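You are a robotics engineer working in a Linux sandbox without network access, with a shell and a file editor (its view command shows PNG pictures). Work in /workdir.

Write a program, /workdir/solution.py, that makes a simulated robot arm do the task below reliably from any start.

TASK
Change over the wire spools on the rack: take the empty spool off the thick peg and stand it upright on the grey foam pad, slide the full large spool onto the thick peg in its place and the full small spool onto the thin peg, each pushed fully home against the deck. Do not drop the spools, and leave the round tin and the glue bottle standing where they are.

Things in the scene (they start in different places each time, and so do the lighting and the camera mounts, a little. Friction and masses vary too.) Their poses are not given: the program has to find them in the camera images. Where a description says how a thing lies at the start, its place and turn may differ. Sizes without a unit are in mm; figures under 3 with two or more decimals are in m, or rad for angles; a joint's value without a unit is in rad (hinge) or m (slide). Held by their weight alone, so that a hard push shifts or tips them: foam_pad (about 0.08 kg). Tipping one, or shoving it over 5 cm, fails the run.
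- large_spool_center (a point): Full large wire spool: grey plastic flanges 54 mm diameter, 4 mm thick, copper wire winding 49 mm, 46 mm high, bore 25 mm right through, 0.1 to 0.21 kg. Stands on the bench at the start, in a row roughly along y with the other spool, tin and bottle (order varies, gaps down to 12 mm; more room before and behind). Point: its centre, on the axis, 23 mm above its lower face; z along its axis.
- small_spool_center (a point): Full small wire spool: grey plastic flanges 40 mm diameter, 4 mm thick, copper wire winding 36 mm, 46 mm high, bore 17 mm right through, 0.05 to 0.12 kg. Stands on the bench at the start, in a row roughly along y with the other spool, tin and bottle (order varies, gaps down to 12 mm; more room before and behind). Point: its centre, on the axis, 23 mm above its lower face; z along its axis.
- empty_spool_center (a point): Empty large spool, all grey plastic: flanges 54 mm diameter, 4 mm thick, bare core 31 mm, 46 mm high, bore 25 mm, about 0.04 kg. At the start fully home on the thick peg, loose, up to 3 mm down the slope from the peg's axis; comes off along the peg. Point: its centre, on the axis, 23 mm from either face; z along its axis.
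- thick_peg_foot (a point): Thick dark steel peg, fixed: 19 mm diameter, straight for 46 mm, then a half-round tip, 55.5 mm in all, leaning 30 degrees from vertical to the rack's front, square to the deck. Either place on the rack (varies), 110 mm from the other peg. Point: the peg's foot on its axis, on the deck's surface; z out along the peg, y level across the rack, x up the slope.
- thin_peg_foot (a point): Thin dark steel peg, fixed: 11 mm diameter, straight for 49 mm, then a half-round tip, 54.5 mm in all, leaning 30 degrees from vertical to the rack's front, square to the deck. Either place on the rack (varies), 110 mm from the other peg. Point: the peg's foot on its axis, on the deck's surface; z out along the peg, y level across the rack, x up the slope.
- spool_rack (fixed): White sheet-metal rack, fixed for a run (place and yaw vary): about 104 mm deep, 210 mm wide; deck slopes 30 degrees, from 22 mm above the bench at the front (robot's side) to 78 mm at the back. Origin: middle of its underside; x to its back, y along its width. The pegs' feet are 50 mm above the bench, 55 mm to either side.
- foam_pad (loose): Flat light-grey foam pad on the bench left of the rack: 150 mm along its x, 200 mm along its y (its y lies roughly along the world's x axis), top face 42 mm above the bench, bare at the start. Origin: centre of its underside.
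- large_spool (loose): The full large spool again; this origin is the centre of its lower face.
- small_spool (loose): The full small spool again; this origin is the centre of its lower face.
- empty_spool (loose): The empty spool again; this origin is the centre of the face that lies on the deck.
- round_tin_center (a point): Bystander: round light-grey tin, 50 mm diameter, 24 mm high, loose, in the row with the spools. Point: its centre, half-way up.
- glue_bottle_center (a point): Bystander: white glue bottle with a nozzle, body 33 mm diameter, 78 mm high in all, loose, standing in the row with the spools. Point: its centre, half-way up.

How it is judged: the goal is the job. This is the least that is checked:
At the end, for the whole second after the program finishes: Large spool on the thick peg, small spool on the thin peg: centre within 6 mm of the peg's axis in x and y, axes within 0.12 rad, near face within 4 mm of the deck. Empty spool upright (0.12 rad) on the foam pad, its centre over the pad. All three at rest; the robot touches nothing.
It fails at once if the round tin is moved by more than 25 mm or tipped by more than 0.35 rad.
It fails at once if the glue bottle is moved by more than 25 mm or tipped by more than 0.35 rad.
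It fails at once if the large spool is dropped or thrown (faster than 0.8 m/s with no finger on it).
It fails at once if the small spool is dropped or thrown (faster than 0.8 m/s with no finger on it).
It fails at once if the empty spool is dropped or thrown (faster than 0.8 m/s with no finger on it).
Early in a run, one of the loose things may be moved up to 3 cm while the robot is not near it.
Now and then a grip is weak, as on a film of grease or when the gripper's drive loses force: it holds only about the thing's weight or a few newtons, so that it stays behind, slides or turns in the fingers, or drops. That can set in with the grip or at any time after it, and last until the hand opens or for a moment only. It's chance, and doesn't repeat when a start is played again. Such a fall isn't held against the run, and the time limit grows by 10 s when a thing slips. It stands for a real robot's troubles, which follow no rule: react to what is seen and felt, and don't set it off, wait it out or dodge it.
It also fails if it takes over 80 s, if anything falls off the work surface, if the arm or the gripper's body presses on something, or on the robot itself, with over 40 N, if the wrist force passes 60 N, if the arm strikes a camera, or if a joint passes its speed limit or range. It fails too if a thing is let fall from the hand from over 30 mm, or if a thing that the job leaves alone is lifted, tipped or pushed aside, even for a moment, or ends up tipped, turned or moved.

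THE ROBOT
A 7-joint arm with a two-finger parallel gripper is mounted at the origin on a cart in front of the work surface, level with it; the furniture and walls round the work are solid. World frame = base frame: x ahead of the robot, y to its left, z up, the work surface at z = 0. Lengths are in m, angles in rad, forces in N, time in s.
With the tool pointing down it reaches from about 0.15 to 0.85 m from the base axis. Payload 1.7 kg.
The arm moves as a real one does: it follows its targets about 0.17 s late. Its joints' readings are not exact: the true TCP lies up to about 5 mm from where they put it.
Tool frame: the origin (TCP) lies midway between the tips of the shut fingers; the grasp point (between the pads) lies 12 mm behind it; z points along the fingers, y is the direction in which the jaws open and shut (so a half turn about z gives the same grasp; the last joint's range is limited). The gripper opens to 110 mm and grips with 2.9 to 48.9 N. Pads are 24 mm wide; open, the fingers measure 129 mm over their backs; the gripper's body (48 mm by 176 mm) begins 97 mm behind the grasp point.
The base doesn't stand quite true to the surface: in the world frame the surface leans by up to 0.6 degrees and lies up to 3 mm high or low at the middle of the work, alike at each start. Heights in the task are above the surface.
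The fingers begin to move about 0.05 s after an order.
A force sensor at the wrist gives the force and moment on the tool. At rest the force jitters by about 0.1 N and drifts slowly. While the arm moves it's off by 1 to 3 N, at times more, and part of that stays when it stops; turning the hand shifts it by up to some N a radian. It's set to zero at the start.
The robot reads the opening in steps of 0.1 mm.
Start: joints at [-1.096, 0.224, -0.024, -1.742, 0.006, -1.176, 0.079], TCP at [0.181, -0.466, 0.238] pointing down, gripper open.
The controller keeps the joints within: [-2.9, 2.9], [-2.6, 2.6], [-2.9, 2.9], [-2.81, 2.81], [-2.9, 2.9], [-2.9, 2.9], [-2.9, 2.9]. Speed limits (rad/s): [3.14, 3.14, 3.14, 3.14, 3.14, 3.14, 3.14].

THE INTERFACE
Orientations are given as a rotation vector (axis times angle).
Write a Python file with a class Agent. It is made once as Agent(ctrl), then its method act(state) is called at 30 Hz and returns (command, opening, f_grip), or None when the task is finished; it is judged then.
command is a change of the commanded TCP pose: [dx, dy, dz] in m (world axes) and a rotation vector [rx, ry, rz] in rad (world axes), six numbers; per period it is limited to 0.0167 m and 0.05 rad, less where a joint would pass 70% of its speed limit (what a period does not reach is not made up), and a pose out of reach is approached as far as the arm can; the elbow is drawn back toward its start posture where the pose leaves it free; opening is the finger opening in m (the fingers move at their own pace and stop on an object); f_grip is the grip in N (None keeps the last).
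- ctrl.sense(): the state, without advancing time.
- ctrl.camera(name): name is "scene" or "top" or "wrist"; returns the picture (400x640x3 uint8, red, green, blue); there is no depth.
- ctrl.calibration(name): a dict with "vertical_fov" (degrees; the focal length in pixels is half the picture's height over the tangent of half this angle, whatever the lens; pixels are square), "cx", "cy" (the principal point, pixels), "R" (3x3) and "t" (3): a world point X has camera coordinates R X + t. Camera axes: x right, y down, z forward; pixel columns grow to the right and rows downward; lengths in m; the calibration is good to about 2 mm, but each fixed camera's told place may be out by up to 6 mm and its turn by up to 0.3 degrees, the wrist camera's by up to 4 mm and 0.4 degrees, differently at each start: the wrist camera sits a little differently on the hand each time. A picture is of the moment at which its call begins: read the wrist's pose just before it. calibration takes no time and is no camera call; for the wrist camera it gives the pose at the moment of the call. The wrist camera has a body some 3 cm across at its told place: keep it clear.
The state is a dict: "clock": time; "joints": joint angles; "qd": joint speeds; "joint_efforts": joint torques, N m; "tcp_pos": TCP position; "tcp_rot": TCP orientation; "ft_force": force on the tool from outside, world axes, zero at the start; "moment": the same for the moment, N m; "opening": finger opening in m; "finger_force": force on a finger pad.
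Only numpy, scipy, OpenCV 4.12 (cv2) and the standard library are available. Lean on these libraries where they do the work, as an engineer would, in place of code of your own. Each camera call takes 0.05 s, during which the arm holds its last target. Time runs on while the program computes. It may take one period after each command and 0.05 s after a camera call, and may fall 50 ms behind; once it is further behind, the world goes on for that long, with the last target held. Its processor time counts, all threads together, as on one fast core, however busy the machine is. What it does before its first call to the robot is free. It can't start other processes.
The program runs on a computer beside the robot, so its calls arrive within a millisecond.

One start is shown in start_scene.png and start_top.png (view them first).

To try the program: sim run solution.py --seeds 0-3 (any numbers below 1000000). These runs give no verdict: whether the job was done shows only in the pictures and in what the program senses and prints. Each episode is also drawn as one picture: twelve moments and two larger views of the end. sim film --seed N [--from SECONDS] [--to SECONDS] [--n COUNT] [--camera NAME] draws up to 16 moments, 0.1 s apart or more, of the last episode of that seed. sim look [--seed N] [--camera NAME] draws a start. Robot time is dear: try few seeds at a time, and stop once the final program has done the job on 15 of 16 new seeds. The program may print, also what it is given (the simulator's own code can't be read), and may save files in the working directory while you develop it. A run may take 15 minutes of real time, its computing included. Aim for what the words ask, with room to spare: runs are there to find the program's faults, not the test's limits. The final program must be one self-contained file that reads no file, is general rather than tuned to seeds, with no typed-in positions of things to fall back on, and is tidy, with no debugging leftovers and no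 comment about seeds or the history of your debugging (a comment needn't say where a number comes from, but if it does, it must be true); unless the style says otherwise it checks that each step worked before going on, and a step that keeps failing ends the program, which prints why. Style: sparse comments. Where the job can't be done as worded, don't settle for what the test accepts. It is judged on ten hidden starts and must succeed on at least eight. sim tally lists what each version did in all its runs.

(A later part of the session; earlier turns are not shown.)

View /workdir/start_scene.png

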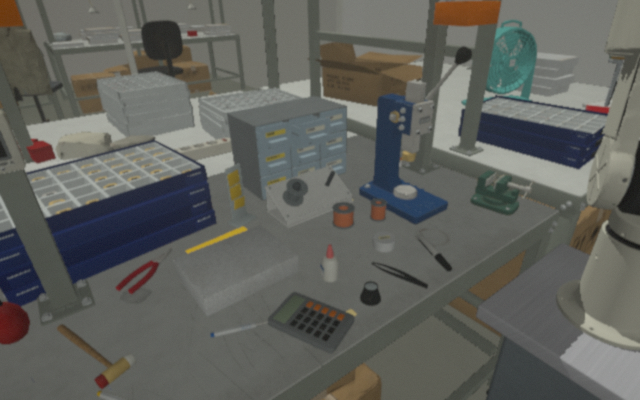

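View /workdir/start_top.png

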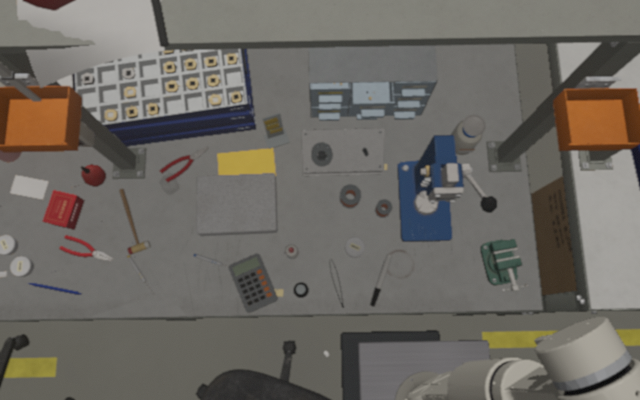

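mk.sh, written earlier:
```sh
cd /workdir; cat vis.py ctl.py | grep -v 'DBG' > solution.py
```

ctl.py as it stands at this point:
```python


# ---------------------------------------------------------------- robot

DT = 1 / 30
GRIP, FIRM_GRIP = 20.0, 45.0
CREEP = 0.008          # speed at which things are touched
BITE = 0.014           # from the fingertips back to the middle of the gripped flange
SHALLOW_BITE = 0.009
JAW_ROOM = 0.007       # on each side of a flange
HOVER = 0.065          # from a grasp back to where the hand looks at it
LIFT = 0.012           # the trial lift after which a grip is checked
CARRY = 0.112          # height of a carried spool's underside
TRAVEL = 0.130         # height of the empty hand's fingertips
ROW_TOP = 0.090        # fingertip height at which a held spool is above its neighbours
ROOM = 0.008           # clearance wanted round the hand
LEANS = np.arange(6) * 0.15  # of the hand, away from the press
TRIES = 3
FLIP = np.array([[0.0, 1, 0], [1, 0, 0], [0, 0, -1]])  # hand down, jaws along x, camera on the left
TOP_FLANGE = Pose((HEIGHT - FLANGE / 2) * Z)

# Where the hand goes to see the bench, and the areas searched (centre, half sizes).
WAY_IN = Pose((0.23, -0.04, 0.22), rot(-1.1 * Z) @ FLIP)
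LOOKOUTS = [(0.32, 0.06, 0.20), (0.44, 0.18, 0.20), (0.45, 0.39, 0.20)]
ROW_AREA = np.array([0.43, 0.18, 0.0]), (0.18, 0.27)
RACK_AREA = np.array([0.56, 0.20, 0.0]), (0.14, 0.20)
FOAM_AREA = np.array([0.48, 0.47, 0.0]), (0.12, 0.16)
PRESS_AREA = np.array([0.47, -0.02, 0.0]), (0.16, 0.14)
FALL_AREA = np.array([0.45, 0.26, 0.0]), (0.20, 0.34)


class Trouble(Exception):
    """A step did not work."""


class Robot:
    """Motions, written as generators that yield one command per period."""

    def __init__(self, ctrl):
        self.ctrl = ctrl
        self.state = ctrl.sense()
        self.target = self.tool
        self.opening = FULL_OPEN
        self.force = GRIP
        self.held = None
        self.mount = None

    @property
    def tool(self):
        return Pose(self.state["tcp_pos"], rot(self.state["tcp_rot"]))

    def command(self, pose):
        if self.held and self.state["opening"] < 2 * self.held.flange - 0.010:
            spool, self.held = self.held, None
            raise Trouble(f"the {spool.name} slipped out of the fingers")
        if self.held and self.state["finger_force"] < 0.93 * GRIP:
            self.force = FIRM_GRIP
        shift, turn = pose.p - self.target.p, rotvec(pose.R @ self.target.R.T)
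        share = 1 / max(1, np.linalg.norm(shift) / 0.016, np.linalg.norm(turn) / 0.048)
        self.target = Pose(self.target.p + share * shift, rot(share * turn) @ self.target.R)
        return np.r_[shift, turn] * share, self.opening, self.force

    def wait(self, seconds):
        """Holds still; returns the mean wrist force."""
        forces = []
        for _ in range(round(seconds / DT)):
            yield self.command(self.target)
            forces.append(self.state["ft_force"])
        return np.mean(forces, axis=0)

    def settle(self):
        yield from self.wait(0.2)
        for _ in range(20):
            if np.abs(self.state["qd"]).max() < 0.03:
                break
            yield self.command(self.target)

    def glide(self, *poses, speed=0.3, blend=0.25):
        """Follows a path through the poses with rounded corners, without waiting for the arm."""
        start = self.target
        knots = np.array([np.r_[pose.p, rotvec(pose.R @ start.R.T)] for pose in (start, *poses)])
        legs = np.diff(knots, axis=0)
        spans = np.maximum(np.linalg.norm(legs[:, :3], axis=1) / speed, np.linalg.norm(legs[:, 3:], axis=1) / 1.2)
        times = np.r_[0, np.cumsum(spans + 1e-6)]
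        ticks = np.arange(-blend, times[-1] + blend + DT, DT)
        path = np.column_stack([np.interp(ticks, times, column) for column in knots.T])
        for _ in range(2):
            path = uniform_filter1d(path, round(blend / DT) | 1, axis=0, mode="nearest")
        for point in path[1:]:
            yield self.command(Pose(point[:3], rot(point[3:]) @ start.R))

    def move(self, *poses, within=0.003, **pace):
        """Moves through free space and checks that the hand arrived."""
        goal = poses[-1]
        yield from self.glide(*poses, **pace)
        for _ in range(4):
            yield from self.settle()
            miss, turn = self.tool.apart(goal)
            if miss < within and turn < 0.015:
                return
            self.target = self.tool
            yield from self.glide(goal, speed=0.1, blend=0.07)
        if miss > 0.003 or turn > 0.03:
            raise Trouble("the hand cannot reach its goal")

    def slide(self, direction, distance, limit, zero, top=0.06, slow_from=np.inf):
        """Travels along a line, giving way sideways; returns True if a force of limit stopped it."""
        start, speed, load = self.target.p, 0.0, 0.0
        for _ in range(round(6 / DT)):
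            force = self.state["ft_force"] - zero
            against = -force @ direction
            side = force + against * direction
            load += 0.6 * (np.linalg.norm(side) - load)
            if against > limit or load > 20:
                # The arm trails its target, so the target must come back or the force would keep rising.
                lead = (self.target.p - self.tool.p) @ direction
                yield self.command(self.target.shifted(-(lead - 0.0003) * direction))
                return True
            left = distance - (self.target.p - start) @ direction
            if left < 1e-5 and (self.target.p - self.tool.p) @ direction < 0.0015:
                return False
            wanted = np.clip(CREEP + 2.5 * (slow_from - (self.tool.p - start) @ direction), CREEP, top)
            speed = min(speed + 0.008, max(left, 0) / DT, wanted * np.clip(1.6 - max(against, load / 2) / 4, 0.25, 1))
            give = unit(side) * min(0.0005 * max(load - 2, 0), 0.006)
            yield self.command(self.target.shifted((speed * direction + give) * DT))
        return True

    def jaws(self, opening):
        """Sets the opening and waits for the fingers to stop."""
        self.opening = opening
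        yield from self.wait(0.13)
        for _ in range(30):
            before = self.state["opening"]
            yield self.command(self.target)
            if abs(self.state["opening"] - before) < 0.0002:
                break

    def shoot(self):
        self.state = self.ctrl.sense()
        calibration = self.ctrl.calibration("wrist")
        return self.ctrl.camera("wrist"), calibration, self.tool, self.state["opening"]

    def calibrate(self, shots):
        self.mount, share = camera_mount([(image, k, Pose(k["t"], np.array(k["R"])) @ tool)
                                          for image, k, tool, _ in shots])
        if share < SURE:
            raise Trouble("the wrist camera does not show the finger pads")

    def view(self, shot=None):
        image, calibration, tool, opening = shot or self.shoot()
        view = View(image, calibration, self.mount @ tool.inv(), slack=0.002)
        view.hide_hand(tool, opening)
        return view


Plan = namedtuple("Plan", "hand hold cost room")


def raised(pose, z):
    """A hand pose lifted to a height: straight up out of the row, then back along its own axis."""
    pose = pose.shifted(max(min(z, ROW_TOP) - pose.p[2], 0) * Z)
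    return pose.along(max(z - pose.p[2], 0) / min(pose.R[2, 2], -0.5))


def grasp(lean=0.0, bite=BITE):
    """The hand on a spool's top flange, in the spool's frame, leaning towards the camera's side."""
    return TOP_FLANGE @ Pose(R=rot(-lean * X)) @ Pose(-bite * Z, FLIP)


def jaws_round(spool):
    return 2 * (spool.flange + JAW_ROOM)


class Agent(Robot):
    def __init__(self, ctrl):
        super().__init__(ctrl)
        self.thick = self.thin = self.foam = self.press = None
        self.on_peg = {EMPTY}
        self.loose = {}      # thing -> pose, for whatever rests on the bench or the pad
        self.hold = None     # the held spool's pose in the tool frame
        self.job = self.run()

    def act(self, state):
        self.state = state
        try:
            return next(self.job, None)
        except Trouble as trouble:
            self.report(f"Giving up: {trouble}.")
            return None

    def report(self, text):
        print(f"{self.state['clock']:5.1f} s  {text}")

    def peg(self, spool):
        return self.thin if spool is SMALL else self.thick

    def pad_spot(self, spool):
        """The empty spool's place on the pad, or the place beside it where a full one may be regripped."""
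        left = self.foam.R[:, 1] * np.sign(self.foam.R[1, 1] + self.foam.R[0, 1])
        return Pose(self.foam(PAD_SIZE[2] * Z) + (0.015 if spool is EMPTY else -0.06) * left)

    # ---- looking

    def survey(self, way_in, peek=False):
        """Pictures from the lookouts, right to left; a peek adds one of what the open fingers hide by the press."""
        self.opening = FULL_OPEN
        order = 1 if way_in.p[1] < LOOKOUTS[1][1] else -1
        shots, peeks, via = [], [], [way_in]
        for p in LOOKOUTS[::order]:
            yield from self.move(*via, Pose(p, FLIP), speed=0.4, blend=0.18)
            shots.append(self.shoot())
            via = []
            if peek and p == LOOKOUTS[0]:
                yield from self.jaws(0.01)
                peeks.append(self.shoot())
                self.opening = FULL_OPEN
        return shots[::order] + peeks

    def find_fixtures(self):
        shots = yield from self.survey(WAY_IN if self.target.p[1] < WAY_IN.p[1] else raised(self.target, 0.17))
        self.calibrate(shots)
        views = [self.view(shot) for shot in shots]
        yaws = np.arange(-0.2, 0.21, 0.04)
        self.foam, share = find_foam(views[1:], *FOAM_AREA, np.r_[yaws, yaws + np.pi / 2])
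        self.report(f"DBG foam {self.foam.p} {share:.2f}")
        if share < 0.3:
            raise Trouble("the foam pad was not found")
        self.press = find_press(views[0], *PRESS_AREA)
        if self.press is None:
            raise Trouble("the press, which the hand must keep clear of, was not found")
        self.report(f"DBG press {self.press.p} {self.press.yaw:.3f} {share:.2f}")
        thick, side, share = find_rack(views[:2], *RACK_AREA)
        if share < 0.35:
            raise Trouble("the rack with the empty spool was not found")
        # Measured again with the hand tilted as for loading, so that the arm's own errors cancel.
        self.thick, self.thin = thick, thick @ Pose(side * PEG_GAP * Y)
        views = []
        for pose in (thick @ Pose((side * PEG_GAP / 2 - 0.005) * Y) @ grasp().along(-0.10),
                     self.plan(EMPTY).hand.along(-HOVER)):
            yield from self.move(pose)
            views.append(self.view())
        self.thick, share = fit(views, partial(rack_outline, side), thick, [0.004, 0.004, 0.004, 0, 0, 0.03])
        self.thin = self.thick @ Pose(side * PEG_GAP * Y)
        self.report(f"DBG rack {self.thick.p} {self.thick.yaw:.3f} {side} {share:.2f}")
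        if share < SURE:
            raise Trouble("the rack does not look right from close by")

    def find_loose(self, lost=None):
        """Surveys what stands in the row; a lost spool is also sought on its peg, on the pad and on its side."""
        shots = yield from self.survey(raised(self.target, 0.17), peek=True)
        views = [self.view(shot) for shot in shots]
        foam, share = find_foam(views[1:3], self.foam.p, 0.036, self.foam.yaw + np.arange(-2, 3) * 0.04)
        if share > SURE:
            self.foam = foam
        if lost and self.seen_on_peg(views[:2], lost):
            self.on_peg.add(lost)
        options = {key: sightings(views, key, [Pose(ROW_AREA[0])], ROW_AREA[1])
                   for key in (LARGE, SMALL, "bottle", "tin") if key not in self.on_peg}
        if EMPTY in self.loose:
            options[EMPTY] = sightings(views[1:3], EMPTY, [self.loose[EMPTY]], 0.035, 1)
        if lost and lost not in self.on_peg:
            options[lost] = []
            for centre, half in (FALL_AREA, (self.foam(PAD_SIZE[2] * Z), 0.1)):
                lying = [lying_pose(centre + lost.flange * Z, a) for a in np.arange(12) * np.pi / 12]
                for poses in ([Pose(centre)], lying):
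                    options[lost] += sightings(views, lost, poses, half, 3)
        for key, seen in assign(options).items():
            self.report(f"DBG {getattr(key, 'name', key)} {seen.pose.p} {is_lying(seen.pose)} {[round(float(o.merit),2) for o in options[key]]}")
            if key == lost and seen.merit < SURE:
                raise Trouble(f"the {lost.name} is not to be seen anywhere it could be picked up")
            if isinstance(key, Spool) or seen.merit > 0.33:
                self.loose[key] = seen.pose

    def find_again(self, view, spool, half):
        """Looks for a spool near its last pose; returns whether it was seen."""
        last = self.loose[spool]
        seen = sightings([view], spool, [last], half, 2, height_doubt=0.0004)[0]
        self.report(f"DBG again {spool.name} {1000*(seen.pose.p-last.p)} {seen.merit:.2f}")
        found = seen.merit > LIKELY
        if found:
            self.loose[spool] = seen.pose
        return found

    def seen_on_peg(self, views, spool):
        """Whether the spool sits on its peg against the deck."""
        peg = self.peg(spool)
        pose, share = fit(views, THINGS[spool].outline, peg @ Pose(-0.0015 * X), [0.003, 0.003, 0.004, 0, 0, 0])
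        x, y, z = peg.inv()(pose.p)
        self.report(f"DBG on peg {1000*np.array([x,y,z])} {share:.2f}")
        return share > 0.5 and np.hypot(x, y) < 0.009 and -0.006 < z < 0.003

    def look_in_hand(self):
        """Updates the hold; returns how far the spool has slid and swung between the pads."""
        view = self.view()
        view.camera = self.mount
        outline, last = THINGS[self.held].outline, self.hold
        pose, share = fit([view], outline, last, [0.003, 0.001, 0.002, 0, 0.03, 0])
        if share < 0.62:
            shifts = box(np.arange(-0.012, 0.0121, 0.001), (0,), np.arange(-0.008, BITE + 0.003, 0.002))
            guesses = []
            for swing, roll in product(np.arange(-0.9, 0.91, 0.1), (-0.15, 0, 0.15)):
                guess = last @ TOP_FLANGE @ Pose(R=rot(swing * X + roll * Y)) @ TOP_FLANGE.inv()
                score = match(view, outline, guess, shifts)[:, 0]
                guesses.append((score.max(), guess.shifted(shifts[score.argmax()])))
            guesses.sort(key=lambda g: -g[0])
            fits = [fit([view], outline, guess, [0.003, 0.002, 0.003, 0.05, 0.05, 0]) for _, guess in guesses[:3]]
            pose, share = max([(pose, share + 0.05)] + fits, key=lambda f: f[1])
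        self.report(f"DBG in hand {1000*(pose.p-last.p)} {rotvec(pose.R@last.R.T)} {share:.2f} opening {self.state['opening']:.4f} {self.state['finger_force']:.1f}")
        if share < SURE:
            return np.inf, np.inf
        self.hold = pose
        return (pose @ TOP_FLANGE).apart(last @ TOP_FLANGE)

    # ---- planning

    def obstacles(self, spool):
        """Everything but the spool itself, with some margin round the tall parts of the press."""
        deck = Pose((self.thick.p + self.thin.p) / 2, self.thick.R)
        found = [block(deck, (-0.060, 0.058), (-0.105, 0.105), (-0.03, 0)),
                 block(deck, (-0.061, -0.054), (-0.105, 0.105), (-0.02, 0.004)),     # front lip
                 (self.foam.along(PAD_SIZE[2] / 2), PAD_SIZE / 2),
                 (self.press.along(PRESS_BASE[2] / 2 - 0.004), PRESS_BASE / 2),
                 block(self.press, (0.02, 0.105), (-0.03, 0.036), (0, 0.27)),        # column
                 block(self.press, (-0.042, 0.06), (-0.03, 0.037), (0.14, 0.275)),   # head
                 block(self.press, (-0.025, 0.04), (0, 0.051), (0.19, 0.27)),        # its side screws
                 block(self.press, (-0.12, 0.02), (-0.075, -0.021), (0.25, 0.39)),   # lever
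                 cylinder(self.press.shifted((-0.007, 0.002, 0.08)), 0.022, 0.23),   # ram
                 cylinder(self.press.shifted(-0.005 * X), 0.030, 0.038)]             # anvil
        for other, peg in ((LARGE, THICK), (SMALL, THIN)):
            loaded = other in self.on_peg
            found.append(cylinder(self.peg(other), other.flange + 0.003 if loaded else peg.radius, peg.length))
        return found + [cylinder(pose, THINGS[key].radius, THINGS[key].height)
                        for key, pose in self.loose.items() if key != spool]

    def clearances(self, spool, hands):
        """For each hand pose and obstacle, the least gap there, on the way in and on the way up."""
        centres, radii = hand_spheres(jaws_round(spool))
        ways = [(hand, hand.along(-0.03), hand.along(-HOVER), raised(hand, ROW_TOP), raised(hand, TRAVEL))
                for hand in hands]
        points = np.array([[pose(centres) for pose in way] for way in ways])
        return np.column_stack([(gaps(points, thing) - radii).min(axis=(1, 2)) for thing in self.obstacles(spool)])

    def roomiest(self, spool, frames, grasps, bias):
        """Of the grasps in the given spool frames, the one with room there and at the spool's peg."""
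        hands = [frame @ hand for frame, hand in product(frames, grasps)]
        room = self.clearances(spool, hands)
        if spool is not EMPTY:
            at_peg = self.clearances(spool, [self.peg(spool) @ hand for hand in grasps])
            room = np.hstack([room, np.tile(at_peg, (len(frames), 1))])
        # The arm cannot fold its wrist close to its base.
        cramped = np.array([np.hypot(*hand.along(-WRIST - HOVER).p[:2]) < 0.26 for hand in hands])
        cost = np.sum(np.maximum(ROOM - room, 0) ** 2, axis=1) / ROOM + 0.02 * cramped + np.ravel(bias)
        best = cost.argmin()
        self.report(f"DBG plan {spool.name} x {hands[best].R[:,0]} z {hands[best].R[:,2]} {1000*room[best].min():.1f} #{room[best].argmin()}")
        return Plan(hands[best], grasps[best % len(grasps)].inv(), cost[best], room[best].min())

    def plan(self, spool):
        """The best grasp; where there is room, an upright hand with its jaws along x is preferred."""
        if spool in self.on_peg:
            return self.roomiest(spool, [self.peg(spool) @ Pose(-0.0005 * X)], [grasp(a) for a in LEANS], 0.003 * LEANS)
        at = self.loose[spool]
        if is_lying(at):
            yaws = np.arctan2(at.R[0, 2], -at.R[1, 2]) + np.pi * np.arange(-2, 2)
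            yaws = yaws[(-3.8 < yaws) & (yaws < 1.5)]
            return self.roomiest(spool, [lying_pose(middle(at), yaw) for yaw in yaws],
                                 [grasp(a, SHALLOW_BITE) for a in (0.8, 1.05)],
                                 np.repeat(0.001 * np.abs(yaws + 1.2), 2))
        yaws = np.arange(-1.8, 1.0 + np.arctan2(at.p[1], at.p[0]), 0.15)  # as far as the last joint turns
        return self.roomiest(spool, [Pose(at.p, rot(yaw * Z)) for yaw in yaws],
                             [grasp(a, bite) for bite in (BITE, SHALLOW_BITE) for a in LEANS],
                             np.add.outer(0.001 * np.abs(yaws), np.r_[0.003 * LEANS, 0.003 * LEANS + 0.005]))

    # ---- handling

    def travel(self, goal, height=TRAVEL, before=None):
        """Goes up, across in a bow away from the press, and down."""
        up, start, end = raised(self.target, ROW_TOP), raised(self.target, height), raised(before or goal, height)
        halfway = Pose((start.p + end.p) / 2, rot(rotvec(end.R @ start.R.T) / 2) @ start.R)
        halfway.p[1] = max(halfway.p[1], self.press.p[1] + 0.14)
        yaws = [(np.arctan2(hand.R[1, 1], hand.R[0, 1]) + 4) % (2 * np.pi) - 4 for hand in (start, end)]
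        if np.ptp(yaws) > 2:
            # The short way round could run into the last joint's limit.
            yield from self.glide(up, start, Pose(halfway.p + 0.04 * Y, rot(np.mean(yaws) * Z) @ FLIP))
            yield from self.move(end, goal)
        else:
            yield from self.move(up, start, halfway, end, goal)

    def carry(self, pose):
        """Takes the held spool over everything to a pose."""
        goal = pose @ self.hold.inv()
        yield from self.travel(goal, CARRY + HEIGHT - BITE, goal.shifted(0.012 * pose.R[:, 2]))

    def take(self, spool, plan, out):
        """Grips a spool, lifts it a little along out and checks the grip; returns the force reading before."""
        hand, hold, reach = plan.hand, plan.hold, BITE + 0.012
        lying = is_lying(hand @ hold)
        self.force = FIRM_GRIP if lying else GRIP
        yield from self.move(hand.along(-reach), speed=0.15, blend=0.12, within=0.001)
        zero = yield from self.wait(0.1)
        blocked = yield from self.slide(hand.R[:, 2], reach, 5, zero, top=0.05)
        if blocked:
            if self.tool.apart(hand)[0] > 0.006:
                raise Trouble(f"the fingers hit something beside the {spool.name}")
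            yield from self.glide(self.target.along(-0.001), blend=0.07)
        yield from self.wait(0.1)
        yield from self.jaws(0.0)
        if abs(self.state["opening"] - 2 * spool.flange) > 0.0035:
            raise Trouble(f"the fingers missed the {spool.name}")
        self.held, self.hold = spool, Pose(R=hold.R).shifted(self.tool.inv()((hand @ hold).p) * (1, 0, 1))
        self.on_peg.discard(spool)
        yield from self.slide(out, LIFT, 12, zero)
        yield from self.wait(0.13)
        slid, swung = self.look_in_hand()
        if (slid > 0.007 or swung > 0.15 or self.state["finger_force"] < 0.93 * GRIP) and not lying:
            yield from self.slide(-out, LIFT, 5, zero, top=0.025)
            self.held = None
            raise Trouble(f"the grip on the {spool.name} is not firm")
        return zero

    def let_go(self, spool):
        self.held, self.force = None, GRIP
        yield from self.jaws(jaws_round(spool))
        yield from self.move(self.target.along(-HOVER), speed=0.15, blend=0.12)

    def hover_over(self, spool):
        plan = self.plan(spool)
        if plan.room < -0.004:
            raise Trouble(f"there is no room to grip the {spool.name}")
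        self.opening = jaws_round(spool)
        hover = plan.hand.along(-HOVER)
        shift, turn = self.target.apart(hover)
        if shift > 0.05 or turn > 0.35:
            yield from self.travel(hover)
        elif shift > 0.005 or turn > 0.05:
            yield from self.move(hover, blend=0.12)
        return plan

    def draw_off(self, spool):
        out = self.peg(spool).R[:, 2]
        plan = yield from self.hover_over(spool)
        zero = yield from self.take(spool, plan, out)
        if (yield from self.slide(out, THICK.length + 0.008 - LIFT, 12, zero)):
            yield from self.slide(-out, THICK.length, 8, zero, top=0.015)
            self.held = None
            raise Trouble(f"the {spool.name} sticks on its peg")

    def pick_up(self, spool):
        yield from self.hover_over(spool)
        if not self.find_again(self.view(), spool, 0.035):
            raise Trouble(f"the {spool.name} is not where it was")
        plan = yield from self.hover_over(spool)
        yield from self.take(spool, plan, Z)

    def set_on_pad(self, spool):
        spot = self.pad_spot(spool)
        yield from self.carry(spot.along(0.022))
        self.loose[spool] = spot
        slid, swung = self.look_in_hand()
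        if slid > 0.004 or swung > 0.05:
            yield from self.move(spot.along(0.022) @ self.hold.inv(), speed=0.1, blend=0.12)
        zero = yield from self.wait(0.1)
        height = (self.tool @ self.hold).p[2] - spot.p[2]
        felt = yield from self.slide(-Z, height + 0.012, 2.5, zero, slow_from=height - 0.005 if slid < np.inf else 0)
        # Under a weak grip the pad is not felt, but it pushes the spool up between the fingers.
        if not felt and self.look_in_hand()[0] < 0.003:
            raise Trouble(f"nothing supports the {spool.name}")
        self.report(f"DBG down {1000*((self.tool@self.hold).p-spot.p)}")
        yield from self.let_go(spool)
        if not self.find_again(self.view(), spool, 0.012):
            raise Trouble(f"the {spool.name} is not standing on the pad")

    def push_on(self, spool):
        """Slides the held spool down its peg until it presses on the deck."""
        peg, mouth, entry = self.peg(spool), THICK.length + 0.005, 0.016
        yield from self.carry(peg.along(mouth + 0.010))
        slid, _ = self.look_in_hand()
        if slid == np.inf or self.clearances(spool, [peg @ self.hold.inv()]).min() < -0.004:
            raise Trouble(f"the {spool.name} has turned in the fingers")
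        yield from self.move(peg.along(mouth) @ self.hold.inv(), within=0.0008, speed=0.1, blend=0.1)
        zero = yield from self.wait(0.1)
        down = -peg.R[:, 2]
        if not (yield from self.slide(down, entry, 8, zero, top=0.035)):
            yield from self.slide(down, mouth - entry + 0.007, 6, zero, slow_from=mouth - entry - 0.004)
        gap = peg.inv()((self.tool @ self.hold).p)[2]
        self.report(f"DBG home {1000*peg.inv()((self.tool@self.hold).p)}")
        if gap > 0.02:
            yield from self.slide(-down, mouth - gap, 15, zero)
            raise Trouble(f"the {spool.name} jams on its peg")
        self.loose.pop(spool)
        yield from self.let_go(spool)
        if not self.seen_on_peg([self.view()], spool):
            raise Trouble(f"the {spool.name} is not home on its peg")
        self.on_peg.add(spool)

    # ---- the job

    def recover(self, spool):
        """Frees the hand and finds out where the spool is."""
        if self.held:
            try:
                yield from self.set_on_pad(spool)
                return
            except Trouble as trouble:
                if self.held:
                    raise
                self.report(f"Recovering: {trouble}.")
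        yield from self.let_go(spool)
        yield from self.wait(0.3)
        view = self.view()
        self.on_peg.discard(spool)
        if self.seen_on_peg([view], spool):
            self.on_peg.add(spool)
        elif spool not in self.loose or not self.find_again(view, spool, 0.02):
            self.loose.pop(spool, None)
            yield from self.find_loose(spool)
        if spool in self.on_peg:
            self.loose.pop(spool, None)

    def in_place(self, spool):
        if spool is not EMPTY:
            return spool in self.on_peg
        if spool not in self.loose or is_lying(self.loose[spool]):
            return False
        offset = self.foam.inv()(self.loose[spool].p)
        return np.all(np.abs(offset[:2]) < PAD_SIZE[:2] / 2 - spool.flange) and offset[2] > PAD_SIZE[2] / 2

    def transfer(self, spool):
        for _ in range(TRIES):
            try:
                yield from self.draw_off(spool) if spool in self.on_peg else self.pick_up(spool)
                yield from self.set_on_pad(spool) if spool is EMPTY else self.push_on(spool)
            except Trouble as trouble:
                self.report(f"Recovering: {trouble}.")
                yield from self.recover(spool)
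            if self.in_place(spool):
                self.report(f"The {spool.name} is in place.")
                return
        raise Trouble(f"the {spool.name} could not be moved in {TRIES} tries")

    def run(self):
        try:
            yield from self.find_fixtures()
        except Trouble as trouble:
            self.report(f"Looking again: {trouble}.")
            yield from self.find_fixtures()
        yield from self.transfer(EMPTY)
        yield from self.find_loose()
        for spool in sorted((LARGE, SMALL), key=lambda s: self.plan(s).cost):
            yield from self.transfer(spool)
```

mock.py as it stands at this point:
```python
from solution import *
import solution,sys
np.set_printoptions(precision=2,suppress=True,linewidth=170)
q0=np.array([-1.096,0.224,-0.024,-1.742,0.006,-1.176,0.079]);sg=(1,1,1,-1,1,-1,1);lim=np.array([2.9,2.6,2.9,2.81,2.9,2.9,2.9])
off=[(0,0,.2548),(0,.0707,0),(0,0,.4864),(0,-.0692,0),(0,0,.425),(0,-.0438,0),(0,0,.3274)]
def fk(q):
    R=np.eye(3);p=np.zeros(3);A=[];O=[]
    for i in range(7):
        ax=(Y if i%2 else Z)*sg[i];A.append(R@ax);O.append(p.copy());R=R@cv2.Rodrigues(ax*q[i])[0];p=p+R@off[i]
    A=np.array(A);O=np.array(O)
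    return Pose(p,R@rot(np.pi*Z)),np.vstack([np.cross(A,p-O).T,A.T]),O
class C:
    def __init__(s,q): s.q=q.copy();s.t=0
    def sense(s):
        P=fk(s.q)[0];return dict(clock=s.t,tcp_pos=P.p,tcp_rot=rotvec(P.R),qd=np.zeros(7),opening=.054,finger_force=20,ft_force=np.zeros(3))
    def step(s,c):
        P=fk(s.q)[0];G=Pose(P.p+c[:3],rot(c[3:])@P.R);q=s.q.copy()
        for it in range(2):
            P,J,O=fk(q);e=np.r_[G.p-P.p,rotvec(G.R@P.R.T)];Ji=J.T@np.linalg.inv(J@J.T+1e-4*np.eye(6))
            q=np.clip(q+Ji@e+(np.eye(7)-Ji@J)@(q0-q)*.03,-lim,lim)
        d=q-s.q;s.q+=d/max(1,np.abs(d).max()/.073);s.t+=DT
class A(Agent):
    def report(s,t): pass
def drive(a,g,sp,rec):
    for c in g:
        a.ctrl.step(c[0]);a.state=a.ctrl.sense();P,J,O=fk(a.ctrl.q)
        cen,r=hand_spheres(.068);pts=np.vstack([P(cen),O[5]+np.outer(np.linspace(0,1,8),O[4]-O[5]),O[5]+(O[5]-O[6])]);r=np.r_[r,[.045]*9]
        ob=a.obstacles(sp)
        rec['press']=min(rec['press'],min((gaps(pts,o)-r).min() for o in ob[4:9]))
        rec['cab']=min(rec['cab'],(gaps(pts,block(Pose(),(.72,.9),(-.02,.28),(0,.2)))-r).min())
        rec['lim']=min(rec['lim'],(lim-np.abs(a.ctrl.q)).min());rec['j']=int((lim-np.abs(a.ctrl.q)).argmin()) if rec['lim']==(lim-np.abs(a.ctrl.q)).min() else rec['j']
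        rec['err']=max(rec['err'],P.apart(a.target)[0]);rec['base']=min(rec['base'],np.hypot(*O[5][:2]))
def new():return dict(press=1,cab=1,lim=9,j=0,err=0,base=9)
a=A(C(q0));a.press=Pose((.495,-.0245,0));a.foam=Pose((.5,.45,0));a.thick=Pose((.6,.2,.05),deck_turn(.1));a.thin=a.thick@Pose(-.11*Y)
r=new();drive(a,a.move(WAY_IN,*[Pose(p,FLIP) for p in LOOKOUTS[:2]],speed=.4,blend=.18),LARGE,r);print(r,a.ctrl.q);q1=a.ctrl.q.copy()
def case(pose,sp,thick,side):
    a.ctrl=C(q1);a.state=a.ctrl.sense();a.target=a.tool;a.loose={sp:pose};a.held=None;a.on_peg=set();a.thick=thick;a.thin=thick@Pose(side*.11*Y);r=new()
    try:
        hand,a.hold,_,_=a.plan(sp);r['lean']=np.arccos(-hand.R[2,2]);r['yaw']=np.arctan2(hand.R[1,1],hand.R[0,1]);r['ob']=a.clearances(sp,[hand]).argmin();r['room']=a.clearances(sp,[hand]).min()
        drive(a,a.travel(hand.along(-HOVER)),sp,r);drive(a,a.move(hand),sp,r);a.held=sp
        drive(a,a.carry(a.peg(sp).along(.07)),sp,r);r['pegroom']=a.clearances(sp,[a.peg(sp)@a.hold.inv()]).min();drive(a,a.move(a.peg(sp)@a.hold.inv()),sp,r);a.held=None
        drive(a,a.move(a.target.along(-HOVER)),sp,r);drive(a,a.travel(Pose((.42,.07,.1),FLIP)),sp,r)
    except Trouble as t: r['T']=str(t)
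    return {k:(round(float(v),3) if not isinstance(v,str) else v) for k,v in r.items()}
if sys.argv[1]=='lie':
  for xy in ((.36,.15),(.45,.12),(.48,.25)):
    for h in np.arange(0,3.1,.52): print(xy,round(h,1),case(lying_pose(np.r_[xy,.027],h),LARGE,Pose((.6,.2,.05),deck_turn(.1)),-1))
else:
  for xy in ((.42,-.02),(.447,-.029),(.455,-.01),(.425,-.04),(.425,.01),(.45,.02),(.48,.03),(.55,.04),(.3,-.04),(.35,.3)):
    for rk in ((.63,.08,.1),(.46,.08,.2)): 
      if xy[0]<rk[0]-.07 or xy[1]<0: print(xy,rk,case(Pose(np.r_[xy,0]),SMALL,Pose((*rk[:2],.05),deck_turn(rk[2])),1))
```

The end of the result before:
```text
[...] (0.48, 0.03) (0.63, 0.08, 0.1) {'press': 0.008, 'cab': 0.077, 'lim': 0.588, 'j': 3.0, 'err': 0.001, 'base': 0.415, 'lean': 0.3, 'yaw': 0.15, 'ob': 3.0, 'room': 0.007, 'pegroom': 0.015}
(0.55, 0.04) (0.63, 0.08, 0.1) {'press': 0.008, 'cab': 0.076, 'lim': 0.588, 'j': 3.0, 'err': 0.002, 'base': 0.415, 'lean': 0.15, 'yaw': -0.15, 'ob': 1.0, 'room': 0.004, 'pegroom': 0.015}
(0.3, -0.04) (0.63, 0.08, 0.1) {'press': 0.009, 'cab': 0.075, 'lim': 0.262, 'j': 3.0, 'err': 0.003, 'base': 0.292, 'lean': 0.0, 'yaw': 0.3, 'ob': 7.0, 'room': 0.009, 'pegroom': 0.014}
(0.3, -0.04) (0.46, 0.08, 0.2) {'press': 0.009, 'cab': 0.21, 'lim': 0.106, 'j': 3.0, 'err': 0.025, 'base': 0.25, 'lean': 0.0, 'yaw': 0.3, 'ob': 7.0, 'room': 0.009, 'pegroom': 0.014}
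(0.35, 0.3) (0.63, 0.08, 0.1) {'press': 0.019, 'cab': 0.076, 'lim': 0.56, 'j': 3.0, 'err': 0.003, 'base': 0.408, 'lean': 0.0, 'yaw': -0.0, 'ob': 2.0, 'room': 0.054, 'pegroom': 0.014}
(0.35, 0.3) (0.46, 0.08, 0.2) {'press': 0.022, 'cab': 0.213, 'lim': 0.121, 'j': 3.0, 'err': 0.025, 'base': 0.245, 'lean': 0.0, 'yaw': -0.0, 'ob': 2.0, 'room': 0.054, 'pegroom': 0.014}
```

```bash
cd /workdir; sed -i 's/np.arange(-1.8, 1.0 + np.arctan2/np.arange(-1.8, 1.28 + np.arctan2/' ctl.py; bash mk.sh; sed -i "s/;r\['room'\]=/;r['room']=/; s/rec\['err'\]=max/rec['j7']=min(rec.get('j7',0),a.ctrl.q[6]);rec['err']=max/" mock.py; python3 mock.py st | cut -c1-220; python3 - <<'E'
import pickle,numpy as np
log=pickle.load(open('/workdir/d/r227.pkl','rb'))[1];q=np.array([l[0]['joints'] for l in log]);print(q.min(0),q.max(0))
E
```

```text
{'press': np.float64(0.02030680967963328), 'cab': np.float64(0.22034906834201345), 'lim': np.float64(0.4696841897217965), 'j': 3, 'err': np.float64(0.0005331626372341853), 'base': np.float64(0.23946614951663284), 'j7': n
(0.42, -0.02) (0.63, 0.08, 0.1) {'press': 0.005, 'cab': 0.078, 'lim': 0.283, 'j': 3.0, 'err': 0.002, 'base': 0.312, 'lean': 0.3, 'yaw': 0.9, 'ob': 3.0, 'room': 0.007, 'j7': -1.761, 'pegroom': 0.015}
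(0.42, -0.02) (0.46, 0.08, 0.2) {'press': 0.008, 'cab': 0.212, 'lim': 0.232, 'j': 3.0, 'err': 0.015, 'base': 0.284, 'lean': 0.3, 'yaw': 0.9, 'ob': 3.0, 'room': 0.007, 'j7': -1.767, 'pegroom': 0.015}
(0.447, -0.029) (0.63, 0.08, 0.1) {'press': -0.003, 'cab': 0.079, 'lim': 0.194, 'j': 3.0, 'err': 0.019, 'base': 0.258, 'lean': 0.45, 'yaw': 1.2, 'ob': 8.0, 'room': -0.0, 'j7': -1.806, 'pegroom': 0.017}
(0.447, -0.029) (0.46, 0.08, 0.2) {'press': 0.001, 'cab': 0.212, 'lim': 0.194, 'j': 3.0, 'err': 0.026, 'base': 0.258, 'lean': 0.45, 'yaw': 1.2, 'ob': 8.0, 'room': -0.0, 'j7': -1.806, 'pegroom': 0.017}
(0.455, -0.01) (0.63, 0.08, 0.1) {'press': 0.008, 'cab': 0.075, 'lim': 0.089, 'j': 3.0, 'err': 0.011, 'base': 0.225, 'lean': 0.6, 'yaw': 1.2, 'ob': 9.0, 'room': 0.003, 'j7': -1.345, 'pegroom': 0.016}
(0.455, -0.01) (0.46, 0.08, 0.2) {'press': 0.015, 'cab': 0.212, 'lim': 0.089, 'j': 3.0, 'err': 0.011, 'base': 0.225, 'lean': 0.6, 'yaw': 1.2, 'ob': 0.0, 'room': 0.001, 'j7': -1.345, 'pegroom': 0.016}
(0.425, -0.04) (0.63, 0.08, 0.1) {'press': 0.004, 'cab': 0.076, 'lim': 0.168, 'j': 3.0, 'err': 0.012, 'base': 0.249, 'lean': 0.45, 'yaw': 1.05, 'ob': 9.0, 'room': 0.003, 'j7': -1.623, 'pegroom': 0.015}
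(0.425, -0.04) (0.46, 0.08, 0.2) {'press': 0.01, 'cab': 0.212, 'lim': 0.168, 'j': 3.0, 'err': 0.015, 'base': 0.249, 'lean': 0.45, 'yaw': 1.05, 'ob': 9.0, 'room': 0.003, 'j7': -1.623, 'pegroom': 0.015}
(0.425, 0.01) (0.63, 0.08, 0.1) {'press': 0.011, 'cab': 0.077, 'lim': 0.406, 'j': 3.0, 'err': 0.011, 'base': 0.367, 'lean': 0.15, 'yaw': 0.75, 'ob': 3.0, 'room': 0.008, 'j7': -1.756, 'pegroom': 0.015}
(0.45, 0.02) (0.63, 0.08, 0.1) {'press': 0.01, 'cab': 0.077, 'lim': 0.5, 'j': 3.0, 'err': 0.001, 'base': 0.405, 'lean': 0.3, 'yaw': 0.3, 'ob': 3.0, 'room': 0.007, 'j7': -1.095, 'pegroom': 0.015}
(0.48, 0.03) (0.63, 0.08, 0.1) {'press': 0.008, 'cab': 0.077, 'lim': 0.588, 'j': 3.0, 'err': 0.001, 'base': 0.415, 'lean': 0.3, 'yaw': 0.15, 'ob': 3.0, 'room': 0.007, 'j7': -1.095, 'pegroom': 0.015}
(0.55, 0.04) (0.63, 0.08, 0.1) {'press': 0.008, 'cab': 0.076, 'lim': 0.588, 'j': 3.0, 'err': 0.002, 'base': 0.415, 'lean': 0.15, 'yaw': -0.15, 'ob': 1.0, 'room': 0.004, 'j7': -1.095, 'pegroom': 0.015}
(0.3, -0.04) (0.63, 0.08, 0.1) {'press': 0.009, 'cab': 0.075, 'lim': 0.262, 'j': 3.0, 'err': 0.003, 'base': 0.292, 'lean': 0.0, 'yaw': 0.3, 'ob': 7.0, 'room': 0.009, 'j7': -1.877, 'pegroom': 0.014}
(0.3, -0.04) (0.46, 0.08, 0.2) {'press': 0.009, 'cab': 0.21, 'lim': 0.106, 'j': 3.0, 'err': 0.025, 'base': 0.25, 'lean': 0.0, 'yaw': 0.3, 'ob': 7.0, 'room': 0.009, 'j7': -1.882, 'pegroom': 0.014}
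(0.35, 0.3) (0.63, 0.08, 0.1) {'press': 0.019, 'cab': 0.076, 'lim': 0.56, 'j': 3.0, 'err': 0.003, 'base': 0.408, 'lean': 0.0, 'yaw': -0.0, 'ob': 2.0, 'room': 0.054, 'j7': -1.099, 'pegroom': 0.014}
(0.35, 0.3) (0.46, 0.08, 0.2) {'press': 0.022, 'cab': 0.213, 'lim': 0.121, 'j': 3.0, 'err': 0.025, 'base': 0.245, 'lean': 0.0, 'yaw': -0.0, 'ob': 2.0, 'room': 0.054, 'j7': -1.155, 'pegroom': 0.014}
[-1.09630589 -0.36696779 -1.11291997 -2.43060927 -0.70621426 -1.18003557
 -1.98830487] [ 1.71900167  0.83168437  0.27615388 -1.36017955  0.11112388  0.03951881
  0.07919989]
```

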